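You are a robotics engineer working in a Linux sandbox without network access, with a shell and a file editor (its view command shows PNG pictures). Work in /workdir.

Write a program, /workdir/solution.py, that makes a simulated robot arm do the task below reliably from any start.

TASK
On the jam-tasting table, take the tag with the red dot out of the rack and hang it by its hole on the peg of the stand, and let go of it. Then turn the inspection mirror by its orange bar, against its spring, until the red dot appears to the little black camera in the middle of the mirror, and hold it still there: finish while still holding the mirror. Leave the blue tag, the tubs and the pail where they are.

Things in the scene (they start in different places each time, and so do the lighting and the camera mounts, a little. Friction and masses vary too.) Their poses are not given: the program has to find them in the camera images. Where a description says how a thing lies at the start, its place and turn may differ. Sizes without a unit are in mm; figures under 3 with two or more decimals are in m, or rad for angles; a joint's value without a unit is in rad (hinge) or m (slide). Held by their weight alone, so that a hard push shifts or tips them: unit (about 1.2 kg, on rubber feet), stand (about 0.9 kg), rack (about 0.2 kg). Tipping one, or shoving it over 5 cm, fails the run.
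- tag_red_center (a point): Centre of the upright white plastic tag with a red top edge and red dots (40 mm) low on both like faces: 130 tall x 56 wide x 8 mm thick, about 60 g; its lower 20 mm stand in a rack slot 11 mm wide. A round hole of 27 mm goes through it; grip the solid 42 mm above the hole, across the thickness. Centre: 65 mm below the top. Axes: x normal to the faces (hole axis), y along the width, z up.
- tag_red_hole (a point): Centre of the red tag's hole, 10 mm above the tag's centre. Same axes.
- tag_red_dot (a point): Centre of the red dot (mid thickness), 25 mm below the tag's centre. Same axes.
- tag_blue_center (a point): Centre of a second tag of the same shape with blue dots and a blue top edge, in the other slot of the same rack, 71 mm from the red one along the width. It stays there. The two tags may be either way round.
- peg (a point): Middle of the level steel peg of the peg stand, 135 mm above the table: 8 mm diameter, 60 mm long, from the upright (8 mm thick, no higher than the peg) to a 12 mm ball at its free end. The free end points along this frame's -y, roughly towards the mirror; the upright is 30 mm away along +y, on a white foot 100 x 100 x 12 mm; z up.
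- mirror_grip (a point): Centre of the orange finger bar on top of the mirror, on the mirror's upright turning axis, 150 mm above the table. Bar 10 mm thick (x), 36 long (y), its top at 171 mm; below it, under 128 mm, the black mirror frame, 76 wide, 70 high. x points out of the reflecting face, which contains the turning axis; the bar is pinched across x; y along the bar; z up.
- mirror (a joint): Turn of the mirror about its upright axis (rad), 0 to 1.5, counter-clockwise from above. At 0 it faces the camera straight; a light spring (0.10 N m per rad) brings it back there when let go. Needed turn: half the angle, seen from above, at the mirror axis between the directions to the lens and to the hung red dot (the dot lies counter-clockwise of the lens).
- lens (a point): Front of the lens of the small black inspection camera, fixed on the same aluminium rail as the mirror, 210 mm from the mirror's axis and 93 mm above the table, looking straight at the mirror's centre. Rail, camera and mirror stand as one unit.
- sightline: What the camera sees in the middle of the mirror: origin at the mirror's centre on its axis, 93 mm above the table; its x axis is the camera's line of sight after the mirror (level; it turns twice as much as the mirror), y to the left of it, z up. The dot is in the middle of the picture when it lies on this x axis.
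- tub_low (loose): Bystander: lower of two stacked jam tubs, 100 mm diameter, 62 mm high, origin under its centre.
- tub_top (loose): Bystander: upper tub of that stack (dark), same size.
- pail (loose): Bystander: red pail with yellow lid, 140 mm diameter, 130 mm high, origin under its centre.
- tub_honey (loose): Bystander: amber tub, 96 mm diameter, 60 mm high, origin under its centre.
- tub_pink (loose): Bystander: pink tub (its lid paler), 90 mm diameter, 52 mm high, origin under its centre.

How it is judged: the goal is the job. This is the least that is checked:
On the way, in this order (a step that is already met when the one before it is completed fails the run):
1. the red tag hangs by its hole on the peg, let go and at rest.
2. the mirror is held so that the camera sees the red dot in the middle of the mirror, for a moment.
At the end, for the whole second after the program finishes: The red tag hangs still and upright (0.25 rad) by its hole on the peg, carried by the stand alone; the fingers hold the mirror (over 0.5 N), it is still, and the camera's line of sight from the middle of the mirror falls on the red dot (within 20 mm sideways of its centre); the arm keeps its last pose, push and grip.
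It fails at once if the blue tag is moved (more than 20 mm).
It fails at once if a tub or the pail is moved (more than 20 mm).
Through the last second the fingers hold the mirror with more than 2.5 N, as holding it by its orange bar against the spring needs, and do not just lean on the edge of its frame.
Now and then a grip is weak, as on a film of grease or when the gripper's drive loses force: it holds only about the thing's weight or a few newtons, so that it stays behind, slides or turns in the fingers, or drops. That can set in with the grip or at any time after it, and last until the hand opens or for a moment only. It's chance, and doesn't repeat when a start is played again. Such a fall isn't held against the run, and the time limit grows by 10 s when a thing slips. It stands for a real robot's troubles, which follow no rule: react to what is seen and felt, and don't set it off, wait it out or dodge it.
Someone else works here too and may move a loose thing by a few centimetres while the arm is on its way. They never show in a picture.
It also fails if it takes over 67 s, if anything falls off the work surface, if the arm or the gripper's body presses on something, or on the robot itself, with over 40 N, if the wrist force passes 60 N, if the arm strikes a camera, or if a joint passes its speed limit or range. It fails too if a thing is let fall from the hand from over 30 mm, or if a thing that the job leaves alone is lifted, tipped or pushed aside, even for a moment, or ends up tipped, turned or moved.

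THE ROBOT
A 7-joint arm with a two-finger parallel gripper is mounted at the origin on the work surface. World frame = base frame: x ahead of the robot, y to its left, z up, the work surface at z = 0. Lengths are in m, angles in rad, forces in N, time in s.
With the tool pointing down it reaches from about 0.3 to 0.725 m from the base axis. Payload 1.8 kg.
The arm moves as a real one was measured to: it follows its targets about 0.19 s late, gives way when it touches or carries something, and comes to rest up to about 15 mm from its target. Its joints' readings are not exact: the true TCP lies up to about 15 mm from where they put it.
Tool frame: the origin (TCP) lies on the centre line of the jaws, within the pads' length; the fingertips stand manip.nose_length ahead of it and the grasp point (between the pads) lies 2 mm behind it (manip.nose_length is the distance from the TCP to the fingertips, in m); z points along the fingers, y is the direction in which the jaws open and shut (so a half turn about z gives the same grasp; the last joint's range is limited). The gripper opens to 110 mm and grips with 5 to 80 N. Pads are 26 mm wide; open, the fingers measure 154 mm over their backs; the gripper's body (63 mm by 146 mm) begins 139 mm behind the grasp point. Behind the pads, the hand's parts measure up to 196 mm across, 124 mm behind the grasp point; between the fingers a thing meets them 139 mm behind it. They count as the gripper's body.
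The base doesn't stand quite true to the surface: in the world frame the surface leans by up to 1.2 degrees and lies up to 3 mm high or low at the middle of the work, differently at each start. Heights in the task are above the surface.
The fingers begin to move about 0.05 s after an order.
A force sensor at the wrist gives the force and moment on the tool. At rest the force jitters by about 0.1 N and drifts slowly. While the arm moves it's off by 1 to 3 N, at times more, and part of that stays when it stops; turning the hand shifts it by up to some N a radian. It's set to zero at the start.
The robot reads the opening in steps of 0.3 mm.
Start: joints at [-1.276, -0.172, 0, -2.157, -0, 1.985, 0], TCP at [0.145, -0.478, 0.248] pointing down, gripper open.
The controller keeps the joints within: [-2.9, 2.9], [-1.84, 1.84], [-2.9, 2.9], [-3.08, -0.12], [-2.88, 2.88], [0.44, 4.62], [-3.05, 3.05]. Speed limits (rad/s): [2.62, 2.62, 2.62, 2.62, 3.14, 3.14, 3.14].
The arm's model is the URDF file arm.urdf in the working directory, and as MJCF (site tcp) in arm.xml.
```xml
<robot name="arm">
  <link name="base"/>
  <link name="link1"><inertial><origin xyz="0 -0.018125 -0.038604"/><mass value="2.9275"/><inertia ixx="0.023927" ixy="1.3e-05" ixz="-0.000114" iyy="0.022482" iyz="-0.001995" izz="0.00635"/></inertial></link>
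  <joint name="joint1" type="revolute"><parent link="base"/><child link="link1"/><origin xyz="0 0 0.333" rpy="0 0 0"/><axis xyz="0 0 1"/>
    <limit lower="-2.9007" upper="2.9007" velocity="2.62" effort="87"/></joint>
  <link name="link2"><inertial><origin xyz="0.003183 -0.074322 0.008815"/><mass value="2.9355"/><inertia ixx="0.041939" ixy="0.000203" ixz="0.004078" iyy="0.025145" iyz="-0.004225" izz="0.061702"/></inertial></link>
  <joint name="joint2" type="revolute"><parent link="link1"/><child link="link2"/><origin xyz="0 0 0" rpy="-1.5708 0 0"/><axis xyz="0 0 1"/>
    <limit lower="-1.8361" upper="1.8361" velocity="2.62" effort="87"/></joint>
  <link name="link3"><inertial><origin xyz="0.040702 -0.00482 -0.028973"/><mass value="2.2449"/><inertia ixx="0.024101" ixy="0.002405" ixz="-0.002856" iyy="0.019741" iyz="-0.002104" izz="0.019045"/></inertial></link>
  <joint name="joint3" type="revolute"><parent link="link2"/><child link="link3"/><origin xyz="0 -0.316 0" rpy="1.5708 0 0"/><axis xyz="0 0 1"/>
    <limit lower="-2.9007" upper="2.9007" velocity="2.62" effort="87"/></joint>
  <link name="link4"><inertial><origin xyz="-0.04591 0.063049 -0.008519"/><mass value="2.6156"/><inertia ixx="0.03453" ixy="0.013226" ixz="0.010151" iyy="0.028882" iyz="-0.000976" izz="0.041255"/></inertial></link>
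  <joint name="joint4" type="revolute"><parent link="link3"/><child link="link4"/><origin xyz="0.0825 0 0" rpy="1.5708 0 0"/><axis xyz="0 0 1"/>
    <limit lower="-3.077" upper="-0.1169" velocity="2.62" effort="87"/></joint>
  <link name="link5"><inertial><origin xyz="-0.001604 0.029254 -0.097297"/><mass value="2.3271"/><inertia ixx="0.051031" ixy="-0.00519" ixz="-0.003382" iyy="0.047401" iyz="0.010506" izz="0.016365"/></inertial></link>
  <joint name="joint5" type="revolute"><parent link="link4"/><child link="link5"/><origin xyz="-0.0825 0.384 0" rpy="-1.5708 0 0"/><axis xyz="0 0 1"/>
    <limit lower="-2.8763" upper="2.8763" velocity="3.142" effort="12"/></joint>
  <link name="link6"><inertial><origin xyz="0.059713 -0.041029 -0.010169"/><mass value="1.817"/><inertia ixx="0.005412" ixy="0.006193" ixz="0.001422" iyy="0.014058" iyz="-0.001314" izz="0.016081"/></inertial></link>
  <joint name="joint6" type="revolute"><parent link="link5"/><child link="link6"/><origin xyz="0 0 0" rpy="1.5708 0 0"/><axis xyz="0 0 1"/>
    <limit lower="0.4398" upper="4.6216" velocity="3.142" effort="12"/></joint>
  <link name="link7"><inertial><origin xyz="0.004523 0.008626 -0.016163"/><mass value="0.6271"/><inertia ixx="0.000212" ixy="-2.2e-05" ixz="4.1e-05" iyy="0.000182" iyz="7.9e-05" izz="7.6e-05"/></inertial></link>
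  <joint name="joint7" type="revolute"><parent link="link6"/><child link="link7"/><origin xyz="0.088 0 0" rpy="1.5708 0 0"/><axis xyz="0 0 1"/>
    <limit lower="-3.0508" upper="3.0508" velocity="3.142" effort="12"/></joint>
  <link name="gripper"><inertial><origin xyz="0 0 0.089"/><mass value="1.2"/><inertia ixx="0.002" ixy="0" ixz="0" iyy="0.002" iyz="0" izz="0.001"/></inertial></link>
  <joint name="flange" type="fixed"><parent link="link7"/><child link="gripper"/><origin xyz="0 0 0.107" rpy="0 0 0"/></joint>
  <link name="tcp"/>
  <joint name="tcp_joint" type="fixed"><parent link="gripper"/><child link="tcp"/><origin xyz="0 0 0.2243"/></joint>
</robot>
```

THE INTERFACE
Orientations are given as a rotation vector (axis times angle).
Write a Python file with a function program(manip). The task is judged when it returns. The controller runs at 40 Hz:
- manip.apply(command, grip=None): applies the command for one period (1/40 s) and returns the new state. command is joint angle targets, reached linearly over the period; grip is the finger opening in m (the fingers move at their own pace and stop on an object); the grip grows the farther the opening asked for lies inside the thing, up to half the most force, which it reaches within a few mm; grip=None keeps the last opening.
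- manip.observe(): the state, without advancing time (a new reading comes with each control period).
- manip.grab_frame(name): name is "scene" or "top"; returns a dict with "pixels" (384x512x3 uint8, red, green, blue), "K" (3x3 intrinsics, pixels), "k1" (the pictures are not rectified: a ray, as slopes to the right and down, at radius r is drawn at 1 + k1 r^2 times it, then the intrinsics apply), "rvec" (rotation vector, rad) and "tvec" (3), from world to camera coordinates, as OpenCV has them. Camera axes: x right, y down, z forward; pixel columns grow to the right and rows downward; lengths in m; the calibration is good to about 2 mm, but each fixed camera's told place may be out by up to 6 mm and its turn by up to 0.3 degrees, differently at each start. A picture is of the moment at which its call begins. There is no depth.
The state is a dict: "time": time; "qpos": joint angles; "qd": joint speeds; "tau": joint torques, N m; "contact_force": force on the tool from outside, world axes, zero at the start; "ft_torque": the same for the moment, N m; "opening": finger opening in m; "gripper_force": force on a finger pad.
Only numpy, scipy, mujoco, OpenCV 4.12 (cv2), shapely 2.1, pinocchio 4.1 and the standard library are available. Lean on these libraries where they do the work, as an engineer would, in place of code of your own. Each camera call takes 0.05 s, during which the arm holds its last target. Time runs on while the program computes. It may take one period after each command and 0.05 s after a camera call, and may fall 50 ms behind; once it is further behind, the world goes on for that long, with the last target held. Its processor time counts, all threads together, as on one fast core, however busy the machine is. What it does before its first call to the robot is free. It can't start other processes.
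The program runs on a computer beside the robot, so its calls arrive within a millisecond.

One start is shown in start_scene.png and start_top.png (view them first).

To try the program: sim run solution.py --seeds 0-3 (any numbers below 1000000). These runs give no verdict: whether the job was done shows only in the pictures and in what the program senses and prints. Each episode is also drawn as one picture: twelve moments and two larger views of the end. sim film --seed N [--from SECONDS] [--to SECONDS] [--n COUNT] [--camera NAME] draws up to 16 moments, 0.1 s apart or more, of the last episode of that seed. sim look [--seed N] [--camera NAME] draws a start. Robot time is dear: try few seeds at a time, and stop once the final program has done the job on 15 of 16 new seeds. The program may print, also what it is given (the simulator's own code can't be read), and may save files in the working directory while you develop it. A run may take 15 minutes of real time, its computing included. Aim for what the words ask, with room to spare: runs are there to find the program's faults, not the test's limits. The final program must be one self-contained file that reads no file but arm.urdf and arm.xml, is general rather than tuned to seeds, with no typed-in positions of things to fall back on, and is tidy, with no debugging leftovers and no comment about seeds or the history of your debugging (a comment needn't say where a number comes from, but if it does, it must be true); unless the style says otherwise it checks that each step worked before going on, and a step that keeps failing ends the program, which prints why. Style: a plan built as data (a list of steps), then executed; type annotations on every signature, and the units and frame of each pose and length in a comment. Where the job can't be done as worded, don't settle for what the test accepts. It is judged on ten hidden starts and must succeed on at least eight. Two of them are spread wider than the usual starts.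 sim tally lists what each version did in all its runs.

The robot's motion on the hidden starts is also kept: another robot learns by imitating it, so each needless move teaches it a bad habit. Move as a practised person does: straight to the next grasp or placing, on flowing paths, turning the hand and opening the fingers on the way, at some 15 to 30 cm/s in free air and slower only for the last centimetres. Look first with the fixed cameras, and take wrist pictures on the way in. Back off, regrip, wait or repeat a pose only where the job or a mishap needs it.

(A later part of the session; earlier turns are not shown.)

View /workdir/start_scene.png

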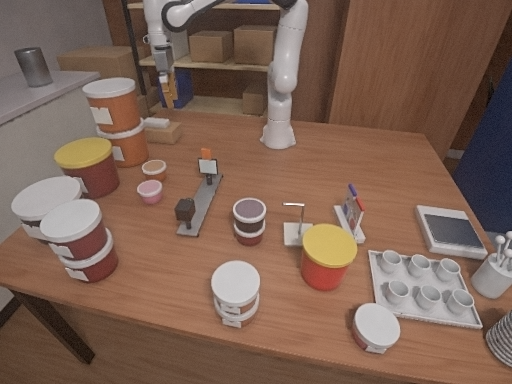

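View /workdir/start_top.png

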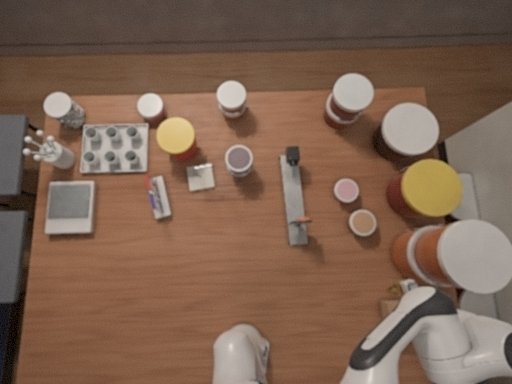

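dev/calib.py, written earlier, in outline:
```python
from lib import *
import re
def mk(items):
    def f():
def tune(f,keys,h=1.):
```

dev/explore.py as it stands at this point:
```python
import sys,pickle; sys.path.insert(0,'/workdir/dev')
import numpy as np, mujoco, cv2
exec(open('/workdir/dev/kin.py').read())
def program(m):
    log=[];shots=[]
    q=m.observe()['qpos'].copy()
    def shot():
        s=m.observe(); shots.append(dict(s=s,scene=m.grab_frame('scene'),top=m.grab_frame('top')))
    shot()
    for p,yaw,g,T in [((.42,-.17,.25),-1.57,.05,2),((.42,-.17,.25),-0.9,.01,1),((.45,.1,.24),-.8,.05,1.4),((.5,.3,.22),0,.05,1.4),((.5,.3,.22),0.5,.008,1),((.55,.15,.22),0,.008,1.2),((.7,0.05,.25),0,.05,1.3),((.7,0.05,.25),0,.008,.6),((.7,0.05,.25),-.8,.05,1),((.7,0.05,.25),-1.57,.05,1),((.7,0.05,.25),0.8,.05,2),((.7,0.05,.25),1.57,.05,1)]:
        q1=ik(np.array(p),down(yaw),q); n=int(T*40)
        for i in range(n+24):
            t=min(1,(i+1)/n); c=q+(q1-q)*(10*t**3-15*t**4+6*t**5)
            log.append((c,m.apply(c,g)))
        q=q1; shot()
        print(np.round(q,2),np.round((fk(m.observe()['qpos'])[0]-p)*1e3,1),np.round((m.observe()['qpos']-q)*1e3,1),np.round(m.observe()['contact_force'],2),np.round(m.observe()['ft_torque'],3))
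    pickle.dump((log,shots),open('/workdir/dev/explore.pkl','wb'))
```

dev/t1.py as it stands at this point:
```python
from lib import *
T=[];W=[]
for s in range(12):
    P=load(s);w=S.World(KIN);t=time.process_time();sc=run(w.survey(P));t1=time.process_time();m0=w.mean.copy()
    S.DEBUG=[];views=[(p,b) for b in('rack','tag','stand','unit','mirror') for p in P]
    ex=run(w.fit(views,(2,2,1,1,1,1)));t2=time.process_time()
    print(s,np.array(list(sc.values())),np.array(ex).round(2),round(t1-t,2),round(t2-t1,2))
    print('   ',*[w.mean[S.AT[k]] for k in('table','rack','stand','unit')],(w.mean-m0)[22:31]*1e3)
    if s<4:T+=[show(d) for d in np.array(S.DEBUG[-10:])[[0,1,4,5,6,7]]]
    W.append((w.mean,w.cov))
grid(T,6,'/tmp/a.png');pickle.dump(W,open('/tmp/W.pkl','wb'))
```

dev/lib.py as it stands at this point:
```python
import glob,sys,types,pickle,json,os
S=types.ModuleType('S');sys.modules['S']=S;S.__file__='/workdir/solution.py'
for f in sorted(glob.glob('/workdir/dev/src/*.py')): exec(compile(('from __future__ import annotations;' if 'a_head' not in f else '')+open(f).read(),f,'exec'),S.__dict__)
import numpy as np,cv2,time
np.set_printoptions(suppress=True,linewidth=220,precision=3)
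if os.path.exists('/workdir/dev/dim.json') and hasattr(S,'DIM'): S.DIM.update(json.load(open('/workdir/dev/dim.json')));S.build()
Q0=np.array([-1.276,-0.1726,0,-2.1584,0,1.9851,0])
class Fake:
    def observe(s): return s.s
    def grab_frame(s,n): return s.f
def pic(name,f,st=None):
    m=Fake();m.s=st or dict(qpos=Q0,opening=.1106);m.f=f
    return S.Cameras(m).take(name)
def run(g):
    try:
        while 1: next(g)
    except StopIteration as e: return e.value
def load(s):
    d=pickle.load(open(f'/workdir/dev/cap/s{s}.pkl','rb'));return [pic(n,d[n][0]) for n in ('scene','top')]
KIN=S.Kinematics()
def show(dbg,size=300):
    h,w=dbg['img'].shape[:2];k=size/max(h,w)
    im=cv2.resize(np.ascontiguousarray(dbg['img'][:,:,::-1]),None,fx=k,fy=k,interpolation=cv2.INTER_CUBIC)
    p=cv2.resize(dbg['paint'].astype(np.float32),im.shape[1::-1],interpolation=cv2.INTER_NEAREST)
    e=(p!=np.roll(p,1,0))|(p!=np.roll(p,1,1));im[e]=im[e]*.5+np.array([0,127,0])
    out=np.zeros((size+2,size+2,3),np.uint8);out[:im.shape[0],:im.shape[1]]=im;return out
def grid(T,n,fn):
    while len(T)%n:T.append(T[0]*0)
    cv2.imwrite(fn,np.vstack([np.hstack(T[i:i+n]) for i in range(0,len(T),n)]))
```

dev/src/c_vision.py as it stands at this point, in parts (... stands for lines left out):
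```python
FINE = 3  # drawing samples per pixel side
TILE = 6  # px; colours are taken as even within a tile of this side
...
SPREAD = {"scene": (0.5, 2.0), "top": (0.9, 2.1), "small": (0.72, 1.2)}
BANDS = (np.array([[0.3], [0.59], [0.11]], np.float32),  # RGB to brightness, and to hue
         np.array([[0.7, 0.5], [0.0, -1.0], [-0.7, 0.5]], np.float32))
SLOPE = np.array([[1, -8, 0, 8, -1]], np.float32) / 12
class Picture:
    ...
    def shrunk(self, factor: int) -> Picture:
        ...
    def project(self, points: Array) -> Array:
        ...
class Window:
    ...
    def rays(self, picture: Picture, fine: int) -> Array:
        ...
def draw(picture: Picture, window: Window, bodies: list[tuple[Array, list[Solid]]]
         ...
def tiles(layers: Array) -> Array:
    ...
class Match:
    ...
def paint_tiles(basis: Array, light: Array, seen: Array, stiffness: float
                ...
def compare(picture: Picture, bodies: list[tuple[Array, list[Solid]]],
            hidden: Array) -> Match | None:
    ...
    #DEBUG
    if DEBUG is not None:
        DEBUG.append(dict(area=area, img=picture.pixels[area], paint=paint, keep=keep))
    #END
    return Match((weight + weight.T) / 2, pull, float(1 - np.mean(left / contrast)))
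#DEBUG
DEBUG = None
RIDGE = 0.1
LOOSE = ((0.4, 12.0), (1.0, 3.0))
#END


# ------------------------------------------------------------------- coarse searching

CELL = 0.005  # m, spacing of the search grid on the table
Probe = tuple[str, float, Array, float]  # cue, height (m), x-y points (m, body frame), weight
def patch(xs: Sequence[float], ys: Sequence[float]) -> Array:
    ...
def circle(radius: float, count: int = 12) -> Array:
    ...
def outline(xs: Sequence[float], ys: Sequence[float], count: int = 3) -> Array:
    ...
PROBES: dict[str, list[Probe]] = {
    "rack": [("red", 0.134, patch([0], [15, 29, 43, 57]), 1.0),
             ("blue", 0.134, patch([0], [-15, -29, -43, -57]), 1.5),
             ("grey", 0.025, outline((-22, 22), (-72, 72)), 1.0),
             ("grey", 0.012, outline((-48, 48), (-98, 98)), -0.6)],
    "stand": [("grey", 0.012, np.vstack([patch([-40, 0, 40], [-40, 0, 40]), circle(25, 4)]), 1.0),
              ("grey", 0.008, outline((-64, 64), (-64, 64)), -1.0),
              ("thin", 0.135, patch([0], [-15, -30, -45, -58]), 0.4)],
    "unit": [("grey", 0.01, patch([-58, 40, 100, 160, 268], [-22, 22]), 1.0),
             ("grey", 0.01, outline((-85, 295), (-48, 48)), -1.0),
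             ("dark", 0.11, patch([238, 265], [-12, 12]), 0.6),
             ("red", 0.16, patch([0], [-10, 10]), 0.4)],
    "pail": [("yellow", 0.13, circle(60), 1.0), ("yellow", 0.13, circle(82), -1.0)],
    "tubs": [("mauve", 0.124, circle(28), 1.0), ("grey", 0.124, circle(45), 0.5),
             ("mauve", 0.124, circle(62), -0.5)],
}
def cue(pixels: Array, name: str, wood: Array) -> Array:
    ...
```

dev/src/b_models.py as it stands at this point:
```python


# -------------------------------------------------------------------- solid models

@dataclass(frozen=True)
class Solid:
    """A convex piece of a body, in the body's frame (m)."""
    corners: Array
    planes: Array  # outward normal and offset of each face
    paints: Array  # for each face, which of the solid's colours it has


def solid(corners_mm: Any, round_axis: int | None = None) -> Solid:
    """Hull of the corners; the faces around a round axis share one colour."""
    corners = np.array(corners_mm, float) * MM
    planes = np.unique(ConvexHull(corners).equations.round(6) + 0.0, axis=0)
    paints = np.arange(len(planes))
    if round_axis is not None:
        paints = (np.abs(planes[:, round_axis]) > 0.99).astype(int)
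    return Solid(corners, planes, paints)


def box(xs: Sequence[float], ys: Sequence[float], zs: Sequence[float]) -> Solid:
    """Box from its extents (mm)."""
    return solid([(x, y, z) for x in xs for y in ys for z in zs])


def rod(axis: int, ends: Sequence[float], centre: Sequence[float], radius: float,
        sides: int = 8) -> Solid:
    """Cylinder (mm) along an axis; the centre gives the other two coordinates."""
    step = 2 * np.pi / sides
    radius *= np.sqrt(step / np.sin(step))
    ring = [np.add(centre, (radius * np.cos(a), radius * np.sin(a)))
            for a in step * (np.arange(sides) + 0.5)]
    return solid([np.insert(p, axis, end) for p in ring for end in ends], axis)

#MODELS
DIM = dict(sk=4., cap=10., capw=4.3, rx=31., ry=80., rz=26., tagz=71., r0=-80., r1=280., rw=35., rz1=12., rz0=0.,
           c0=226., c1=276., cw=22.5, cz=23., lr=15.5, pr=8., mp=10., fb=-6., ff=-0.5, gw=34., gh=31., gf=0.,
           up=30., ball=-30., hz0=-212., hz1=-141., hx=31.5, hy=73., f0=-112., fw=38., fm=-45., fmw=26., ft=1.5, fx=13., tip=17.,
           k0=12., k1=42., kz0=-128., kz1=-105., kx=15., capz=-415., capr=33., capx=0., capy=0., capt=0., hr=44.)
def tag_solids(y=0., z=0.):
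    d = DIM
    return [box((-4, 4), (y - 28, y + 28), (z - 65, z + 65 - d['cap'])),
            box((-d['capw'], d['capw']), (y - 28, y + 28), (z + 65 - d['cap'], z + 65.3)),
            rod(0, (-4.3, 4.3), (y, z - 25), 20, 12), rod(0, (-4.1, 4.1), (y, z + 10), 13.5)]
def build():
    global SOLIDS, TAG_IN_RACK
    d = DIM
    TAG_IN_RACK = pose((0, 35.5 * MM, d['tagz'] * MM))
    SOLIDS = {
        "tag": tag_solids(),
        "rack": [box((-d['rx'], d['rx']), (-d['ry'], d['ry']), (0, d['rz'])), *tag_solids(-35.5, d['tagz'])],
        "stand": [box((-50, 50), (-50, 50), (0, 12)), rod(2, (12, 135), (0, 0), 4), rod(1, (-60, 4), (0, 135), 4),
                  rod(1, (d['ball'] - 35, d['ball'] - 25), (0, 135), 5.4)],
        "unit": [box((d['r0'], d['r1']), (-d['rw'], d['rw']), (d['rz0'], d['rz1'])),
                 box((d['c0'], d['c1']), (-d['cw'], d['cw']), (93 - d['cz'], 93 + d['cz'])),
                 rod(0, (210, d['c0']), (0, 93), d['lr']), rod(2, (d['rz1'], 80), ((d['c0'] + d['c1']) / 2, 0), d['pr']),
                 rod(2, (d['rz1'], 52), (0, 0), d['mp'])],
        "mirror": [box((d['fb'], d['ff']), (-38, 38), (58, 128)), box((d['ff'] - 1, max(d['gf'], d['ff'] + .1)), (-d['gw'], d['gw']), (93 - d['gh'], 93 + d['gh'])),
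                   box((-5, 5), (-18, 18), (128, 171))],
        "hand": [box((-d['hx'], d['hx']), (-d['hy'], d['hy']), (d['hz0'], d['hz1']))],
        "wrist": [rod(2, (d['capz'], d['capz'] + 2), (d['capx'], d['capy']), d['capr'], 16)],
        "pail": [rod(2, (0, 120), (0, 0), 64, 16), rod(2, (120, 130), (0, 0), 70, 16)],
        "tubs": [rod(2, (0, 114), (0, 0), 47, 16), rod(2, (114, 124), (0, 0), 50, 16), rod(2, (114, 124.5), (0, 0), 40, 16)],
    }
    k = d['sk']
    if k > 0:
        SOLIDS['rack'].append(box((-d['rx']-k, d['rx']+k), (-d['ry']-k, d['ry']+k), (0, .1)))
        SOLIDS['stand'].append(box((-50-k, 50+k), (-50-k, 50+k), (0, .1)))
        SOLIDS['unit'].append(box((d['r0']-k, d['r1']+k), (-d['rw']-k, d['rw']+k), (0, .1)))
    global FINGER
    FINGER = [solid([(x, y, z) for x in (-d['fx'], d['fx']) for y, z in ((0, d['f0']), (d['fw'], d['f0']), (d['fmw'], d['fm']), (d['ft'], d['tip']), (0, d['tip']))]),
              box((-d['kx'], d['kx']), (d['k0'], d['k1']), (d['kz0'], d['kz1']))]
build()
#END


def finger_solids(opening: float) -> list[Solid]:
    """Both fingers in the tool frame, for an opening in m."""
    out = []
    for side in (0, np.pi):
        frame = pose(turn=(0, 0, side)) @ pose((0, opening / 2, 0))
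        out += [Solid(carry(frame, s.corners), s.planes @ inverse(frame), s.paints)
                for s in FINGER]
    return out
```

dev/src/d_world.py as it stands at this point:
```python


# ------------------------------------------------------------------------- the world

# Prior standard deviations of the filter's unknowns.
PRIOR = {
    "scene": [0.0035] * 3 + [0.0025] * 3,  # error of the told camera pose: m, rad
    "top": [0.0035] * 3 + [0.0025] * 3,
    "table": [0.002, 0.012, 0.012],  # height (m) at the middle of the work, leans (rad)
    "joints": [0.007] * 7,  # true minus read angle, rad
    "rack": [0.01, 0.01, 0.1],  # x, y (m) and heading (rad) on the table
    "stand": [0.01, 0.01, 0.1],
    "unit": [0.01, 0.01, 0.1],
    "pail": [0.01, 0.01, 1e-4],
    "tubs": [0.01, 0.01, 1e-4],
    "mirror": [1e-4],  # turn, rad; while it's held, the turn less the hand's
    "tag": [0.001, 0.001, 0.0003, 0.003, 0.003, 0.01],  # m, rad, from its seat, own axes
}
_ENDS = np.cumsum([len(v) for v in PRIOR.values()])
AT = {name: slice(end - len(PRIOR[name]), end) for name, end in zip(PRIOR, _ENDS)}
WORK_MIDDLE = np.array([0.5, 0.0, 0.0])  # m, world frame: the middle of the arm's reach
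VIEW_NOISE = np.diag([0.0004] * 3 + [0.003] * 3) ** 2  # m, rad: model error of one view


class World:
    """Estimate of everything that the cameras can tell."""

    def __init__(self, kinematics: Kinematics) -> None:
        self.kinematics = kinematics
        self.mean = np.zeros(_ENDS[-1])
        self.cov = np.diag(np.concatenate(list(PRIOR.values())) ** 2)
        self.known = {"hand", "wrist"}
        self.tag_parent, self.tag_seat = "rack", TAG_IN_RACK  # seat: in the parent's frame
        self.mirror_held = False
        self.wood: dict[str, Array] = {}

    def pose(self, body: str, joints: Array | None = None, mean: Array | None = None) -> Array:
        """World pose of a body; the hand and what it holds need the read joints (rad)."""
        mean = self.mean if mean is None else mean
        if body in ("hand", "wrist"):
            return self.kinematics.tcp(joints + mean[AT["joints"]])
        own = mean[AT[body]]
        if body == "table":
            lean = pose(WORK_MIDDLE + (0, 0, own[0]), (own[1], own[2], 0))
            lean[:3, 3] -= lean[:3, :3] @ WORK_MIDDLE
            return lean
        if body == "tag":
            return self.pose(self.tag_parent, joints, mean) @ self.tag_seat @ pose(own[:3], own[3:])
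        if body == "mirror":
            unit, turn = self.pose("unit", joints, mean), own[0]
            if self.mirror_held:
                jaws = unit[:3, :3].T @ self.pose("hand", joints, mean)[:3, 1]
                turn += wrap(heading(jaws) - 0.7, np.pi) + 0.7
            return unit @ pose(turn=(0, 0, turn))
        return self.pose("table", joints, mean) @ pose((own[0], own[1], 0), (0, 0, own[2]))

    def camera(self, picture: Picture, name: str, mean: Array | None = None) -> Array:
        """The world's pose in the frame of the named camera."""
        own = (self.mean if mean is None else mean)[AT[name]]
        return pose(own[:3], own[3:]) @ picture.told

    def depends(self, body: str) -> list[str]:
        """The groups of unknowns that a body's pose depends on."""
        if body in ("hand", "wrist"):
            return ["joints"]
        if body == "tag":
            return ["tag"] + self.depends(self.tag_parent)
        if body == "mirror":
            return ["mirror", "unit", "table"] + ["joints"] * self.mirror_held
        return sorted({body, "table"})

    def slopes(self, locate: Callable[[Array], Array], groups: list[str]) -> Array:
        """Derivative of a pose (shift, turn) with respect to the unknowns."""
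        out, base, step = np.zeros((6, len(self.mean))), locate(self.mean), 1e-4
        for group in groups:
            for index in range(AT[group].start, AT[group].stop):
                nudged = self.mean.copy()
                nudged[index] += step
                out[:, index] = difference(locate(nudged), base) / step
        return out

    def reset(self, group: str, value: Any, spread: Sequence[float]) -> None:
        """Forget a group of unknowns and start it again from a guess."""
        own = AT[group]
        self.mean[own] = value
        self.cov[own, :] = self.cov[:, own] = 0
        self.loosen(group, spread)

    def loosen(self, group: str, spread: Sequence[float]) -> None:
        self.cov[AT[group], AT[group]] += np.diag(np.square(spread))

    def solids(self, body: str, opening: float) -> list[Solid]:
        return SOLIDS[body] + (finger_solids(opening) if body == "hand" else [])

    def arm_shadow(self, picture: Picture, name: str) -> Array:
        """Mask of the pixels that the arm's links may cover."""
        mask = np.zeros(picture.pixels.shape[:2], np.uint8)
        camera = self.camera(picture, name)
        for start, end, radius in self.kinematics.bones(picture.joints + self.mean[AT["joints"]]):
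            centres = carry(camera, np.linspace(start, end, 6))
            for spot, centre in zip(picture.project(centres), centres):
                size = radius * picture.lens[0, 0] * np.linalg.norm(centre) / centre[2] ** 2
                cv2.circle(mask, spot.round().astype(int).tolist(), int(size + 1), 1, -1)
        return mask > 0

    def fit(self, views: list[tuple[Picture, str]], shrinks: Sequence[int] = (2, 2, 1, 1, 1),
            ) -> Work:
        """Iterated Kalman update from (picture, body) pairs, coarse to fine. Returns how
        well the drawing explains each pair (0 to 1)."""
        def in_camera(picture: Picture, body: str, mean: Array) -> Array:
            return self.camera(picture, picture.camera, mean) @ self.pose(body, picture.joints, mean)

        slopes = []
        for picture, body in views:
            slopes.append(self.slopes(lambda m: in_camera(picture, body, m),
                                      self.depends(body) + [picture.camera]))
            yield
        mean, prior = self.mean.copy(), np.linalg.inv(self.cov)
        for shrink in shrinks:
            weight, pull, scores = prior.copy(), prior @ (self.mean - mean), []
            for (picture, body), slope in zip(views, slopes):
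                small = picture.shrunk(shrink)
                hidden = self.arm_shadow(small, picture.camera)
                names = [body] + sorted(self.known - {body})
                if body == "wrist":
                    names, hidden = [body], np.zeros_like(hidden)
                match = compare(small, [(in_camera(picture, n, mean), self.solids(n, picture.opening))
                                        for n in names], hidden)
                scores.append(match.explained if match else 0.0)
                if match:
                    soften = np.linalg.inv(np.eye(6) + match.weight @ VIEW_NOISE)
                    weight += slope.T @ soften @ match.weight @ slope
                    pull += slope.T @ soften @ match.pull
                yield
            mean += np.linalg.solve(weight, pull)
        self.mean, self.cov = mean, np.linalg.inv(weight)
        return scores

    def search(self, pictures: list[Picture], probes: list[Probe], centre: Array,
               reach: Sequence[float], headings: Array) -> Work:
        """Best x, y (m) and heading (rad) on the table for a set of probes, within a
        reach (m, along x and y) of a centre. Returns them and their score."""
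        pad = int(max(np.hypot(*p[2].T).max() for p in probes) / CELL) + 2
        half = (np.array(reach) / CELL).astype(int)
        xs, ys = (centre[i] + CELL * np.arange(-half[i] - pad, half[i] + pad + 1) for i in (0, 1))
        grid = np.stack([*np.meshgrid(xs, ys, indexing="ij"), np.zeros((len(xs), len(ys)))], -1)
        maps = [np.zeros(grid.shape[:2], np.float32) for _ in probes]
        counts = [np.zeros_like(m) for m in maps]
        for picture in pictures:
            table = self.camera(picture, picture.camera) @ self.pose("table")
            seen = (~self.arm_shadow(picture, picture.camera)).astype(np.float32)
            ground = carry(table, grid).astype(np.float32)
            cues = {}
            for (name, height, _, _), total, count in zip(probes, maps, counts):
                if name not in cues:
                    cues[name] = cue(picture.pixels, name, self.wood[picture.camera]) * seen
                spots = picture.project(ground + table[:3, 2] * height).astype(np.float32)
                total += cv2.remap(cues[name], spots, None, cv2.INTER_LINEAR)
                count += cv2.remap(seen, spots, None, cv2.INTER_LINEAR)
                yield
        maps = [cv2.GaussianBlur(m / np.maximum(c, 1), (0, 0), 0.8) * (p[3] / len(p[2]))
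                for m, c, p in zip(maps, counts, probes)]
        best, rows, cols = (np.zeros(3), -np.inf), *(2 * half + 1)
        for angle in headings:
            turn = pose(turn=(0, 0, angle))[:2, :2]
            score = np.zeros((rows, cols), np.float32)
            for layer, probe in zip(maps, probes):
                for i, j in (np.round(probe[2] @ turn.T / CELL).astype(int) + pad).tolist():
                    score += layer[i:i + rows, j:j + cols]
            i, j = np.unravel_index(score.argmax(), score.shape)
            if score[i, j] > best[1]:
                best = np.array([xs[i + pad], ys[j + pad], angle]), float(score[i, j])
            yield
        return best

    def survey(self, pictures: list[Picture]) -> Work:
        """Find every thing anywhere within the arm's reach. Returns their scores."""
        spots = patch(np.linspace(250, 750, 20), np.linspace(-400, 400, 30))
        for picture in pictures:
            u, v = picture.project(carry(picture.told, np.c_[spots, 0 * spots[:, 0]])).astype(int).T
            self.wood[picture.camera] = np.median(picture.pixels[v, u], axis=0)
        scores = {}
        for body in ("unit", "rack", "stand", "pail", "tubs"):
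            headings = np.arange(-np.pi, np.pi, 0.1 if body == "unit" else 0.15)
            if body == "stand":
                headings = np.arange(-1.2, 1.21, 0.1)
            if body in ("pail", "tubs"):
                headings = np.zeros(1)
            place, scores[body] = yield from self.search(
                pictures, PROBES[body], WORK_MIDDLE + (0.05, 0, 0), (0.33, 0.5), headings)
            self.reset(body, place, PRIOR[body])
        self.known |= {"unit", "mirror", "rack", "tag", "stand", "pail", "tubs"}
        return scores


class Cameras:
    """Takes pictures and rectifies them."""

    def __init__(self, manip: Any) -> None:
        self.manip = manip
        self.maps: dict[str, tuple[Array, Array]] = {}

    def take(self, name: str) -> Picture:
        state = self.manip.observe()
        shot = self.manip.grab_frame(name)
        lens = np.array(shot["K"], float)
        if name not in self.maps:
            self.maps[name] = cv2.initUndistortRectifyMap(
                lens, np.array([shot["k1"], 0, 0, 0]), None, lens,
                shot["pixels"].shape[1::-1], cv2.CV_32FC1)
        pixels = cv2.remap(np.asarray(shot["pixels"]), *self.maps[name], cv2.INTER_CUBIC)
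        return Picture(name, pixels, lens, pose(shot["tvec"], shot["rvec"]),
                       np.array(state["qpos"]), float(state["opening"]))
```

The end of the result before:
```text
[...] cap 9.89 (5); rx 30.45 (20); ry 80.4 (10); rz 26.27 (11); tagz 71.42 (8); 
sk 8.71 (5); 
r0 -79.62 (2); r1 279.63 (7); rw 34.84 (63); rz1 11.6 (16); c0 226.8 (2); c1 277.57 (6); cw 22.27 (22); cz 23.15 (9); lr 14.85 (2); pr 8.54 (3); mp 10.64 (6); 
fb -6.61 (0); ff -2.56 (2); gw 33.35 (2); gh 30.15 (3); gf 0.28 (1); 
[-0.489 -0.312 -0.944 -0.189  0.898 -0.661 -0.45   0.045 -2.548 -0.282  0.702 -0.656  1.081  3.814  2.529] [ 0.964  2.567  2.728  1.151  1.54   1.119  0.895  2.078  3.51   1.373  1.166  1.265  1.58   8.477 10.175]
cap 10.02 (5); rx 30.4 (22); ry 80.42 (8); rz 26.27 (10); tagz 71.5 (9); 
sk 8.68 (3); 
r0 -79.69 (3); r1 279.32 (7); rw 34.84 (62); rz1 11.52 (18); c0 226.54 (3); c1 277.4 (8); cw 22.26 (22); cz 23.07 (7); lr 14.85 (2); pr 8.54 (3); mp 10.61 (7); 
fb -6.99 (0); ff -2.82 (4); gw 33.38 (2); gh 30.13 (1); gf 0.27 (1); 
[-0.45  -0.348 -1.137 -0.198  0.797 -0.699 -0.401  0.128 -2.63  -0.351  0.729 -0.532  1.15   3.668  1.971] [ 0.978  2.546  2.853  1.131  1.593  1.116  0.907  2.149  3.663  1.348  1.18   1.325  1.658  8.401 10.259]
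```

```bash
cd /workdir; echo '{"cap":10,"rx":30.5,"ry":80.5,"rz":26,"tagz":71,"sk":8,"c0":227,"c1":277,"lr":15,"mp":11,"fb":-6,"ff":-1,"gf":0.1,"gw":34,"gh":31}' > dev/dim.json; sed -i 's/^RIDGE = 0.1/RIDGE = 0.5/' dev/src/c_vision.py
cat > dev/t3.py <<'E'
from calib import *
import copy
log,shots=pickle.load(open('/workdir/dev/explore.pkl','rb'))
PP=[[pic(n,s[n],s['s']) for n in('scene','top')] for s in shots]
w0=S.World(KIN);run(w0.survey(PP[0]));run(w0.fit([(p,b) for b in('rack','tag','stand','unit','mirror') for p in PP[0]],(2,2,1,1,1,1)))
views=[(P[0],'hand') for P in PP[1:]]+[(P[1],'wrist') for P in PP[1:]]
def fit(start=None):
    w=copy.copy(w0);w.mean=w0.mean.copy();S.DEBUG=[]
    ex=run(w.fit(views,(4,4,4,2,2,2,1,1,1,1)));print(np.array(ex).round(2));print((w.mean[:22]*1e3).round(1),(np.sqrt(np.diag(w.cov))[15:22]*1e3).round(1));return w
if __name__=='__main__':
  w=fit()
  for it in range(int(sys.argv[1])):
    tune(mk([(w,p,b) for p,b in views if b=='hand']),['hz0','hz1','f0','fw','fmw','ft','k0','k1','kz0','kz1','kx'],1.)
    f=mk([(w,p,b) for p,b in views if b=='wrist']);tune(f,['capr'],1);tune(f,['capz'],2.5)
    w=fit()
  grid([show(d) for d in S.DEBUG[-24:]],6,'/tmp/a.png');json.dump(S.DIM,open('/workdir/dev/dim.json','w'))
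E
OMP_NUM_THREADS=1 python dev/t3.py 0
```

View /tmp/a.png

```text
[0.51 0.44 0.58 0.59 0.49 0.6  0.58 0.54 0.46 0.48 0.5  0.46 0.65 0.7  0.69 0.48 0.46 0.47 0.56 0.57 0.56 0.56 0.49 0.48]
[  0.5  -9.9  -1.1  -3.9   2.5  -3.9   0.6  -6.5   2.4  -3.5  -3.1   1.5   4.8   8.4   2.   -2.    2.6   2.9 -12.9   5.6   4.8  11.4] [2.4 1.8 2.4 2.6 1.4 2.9 2.1]
```

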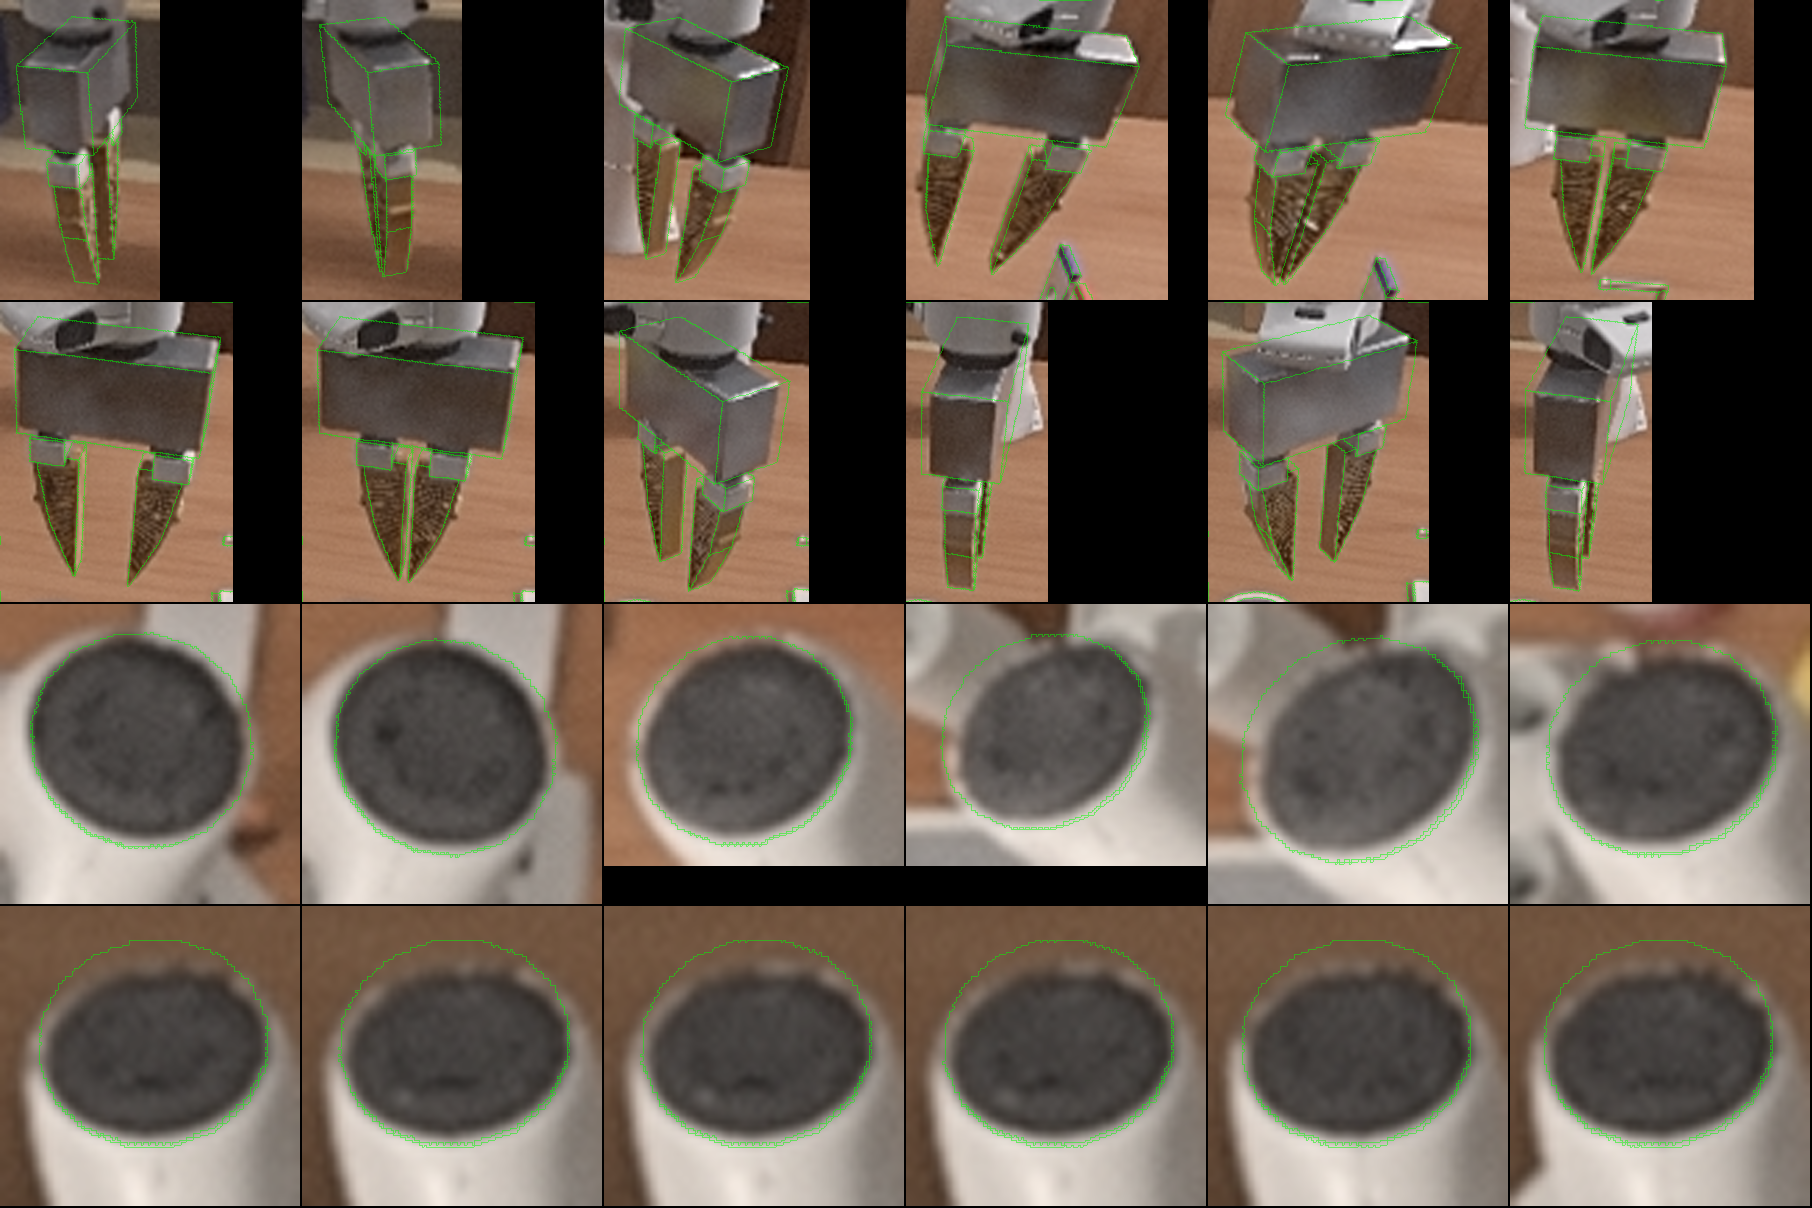

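```bash
cd /workdir; python - <<'E'
import json
d=json.load(open('dev/dim.json'));d.update(hx=25,capt=18,capx=0,capr=31.5,caprx=31.5,capz=-410);json.dump(d,open('dev/dim.json','w'))
f='dev/src/b_models.py';s=open(f).read()
s=s.replace("""[rod(2, (d['capz'], d['capz'] + 2), (d['capx'], d['capy']), d['capr'], 16)]""","""[rod(2, (0, 1), (0, 0), d['capr'], 16)]""")
s=s.replace("    global FINGER","    global WRIST_CAP\n    WRIST_CAP = pose((d['capx']*MM, d['capy']*MM, d['capz']*MM), (0, -np.radians(d['capt']), 0))\n    global FINGER")
open(f,'w').write(s)
f='dev/src/d_world.py';s=open(f).read()
s=s.replace('''        if body in ("hand", "wrist"):
            return self.kinematics.tcp(joints + mean[AT["joints"]])
''','''        if body == "hand":
            return self.kinematics.tcp(joints + mean[AT["joints"]])
        if body == "wrist":
            return self.kinematics.tcp(np.append((joints + mean[AT["joints"]])[:6], 0)) @ WRIST_CAP
''')
open(f,'w').write(s)
f='dev/t3.py';s=open(f).read()
s=s.replace("['hz0',","['hx','hy','tip','fx','hz0',").replace("tune(f,['capr'],1);tune(f,['capz'],2.5)","tune(f,['capr','capx','capy'],1);tune(f,['capz','capt'],2)")
s=s.replace("def fit(","views=[(P[0],'wrist') for P in PP[4:10]]+views\ndef fit(").replace("[-24:]","[-30:]")
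open(f,'w').write(s)
E
OMP_NUM_THREADS=1 python dev/t3.py 8 | tail -22
```

View /tmp/a.png

```text
[0.43 0.45 0.28 0.34 0.38 0.36 0.6  0.54 0.65 0.69 0.63 0.73 0.69 0.68 0.62 0.68 0.61 0.71 0.7  0.74 0.7  0.69 0.69 0.64 0.71 0.69 0.67 0.68 0.71 0.7 ]
[-0.  -4.2 -3.   3.7  1.6 -1.5 -2.6 -3.   1.1  0.5  0.4  0.8  2.4 12.5 -0.3 -5.1  6.2  5.2 -6.7 11.1 -6.4  5.3] [1.7 1.3 1.1 2.  1.  2.4 1.6]
hx 23.84 (59); hy 72.12 (42); tip 16.55 (5); fx 12.28 (60); hz0 -211.63 (21); hz1 -142.54 (36); f0 -104.66 (3); fw 40.15 (7); fmw 30.36 (10); ft 2.28 (7); k0 11.63 (6); k1 41.8 (9); kz0 -127.57 (4); kz1 -103.04 (10); kx 13.68 (24); 
capr 34.75 (44); capx 1.88 (36); capy 0.12 (26); 
capz -404.6 (68); capt 13.26 (32); 
[0.43 0.43 0.29 0.36 0.41 0.38 0.61 0.54 0.65 0.69 0.63 0.73 0.68 0.68 0.62 0.67 0.61 0.71 0.7  0.73 0.69 0.69 0.69 0.64 0.71 0.68 0.67 0.68 0.7  0.71]
[-0.1 -3.9 -2.8  4.2  1.9 -1.9 -2.5 -2.9  1.   0.4  0.3  0.9  2.4 12.1 -0.7 -5.5  6.7  5.5 -5.8 11.  -8.4  5.6] [1.7 1.3 1.1 2.  1.  2.4 1.6]
hx 23.9 (52); hy 72.18 (39); tip 17.06 (5); fx 12.32 (60); hz0 -211.81 (16); hz1 -142.52 (36); f0 -104.55 (5); fw 40.21 (9); fmw 30.5 (9); ft 2.3 (7); k0 11.67 (7); k1 41.8 (10); kz0 -127.38 (4); kz1 -102.89 (10); kx 13.66 (25); 
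capr 34.75 (45); capx 1.91 (37); capy -0.07 (23); 
capz -404.49 (73); capt 13.14 (33); 
[0.44 0.44 0.28 0.35 0.39 0.4  0.61 0.54 0.64 0.7  0.63 0.74 0.68 0.68 0.62 0.68 0.61 0.7  0.71 0.74 0.7  0.69 0.69 0.64 0.71 0.69 0.68 0.68 0.71 0.71]
[ -0.2  -3.4  -2.5   4.9   2.   -1.9  -2.6  -2.9   1.    0.1   0.3   0.8   2.4  12.2  -1.2  -5.7   6.9   5.3  -5.1  11.7 -10.1   4.4] [1.7 1.3 1.1 2.  1.  2.4 1.6]
hx 23.97 (51); hy 72.27 (38); tip 17.68 (4); fx 12.31 (59); hz0 -211.95 (18); hz1 -142.53 (35); f0 -104.25 (4); fw 40.16 (10); fmw 30.63 (10); ft 2.23 (8); k0 11.69 (5); k1 41.8 (10); kz0 -127.23 (4); kz1 -102.72 (10); kx 13.66 (23); 
capr 34.73 (52); capx 1.95 (43); capy -0.28 (24); 
capz -404.4 (71); capt 13.09 (37); 
[0.44 0.44 0.29 0.38 0.42 0.35 0.61 0.54 0.64 0.7  0.62 0.74 0.67 0.68 0.61 0.67 0.61 0.61 0.7  0.74 0.71 0.68 0.69 0.63 0.72 0.7  0.68 0.68 0.71 0.71]
[ -0.3  -3.3  -1.9   5.2   2.3  -2.2  -2.6  -2.9   0.8  -0.2   0.3   0.7   2.4  12.   -1.5  -6.3   7.4   5.7  -4.2  12.2 -11.4   4. ] [1.7 1.3 1.1 2.  1.  2.4 1.6]
hx 24.15 (43); hy 72.39 (34); tip 17.91 (6); fx 12.38 (58); hz0 -211.96 (19); hz1 -142.59 (34); f0 -104.22 (5); fw 40.18 (9); fmw 30.71 (11); ft 2.3 (8); k0 11.66 (5); k1 41.9 (7); kz0 -127.21 (4); kz1 -102.71 (10); kx 13.72 (19); 
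capr 34.71 (54); capx 1.99 (46); capy -0.48 (25); 
capz -404.29 (62); capt 13.02 (33); 
[0.43 0.43 0.31 0.38 0.37 0.32 0.61 0.54 0.64 0.7  0.63 0.74 0.66 0.67 0.61 0.66 0.61 0.61 0.7  0.74 0.7  0.71 0.71 0.62 0.72 0.7  0.68 0.68 0.7  0.71]
[ -0.5  -3.4  -1.2   5.6   2.8  -2.4  -3.   -3.    0.7  -0.6   0.5   0.4   2.2  12.   -1.9  -7.2   8.2   6.   -3.5  13.3 -11.9   3. ] [1.7 1.3 1.1 2.  1.  2.4 1.6]
```

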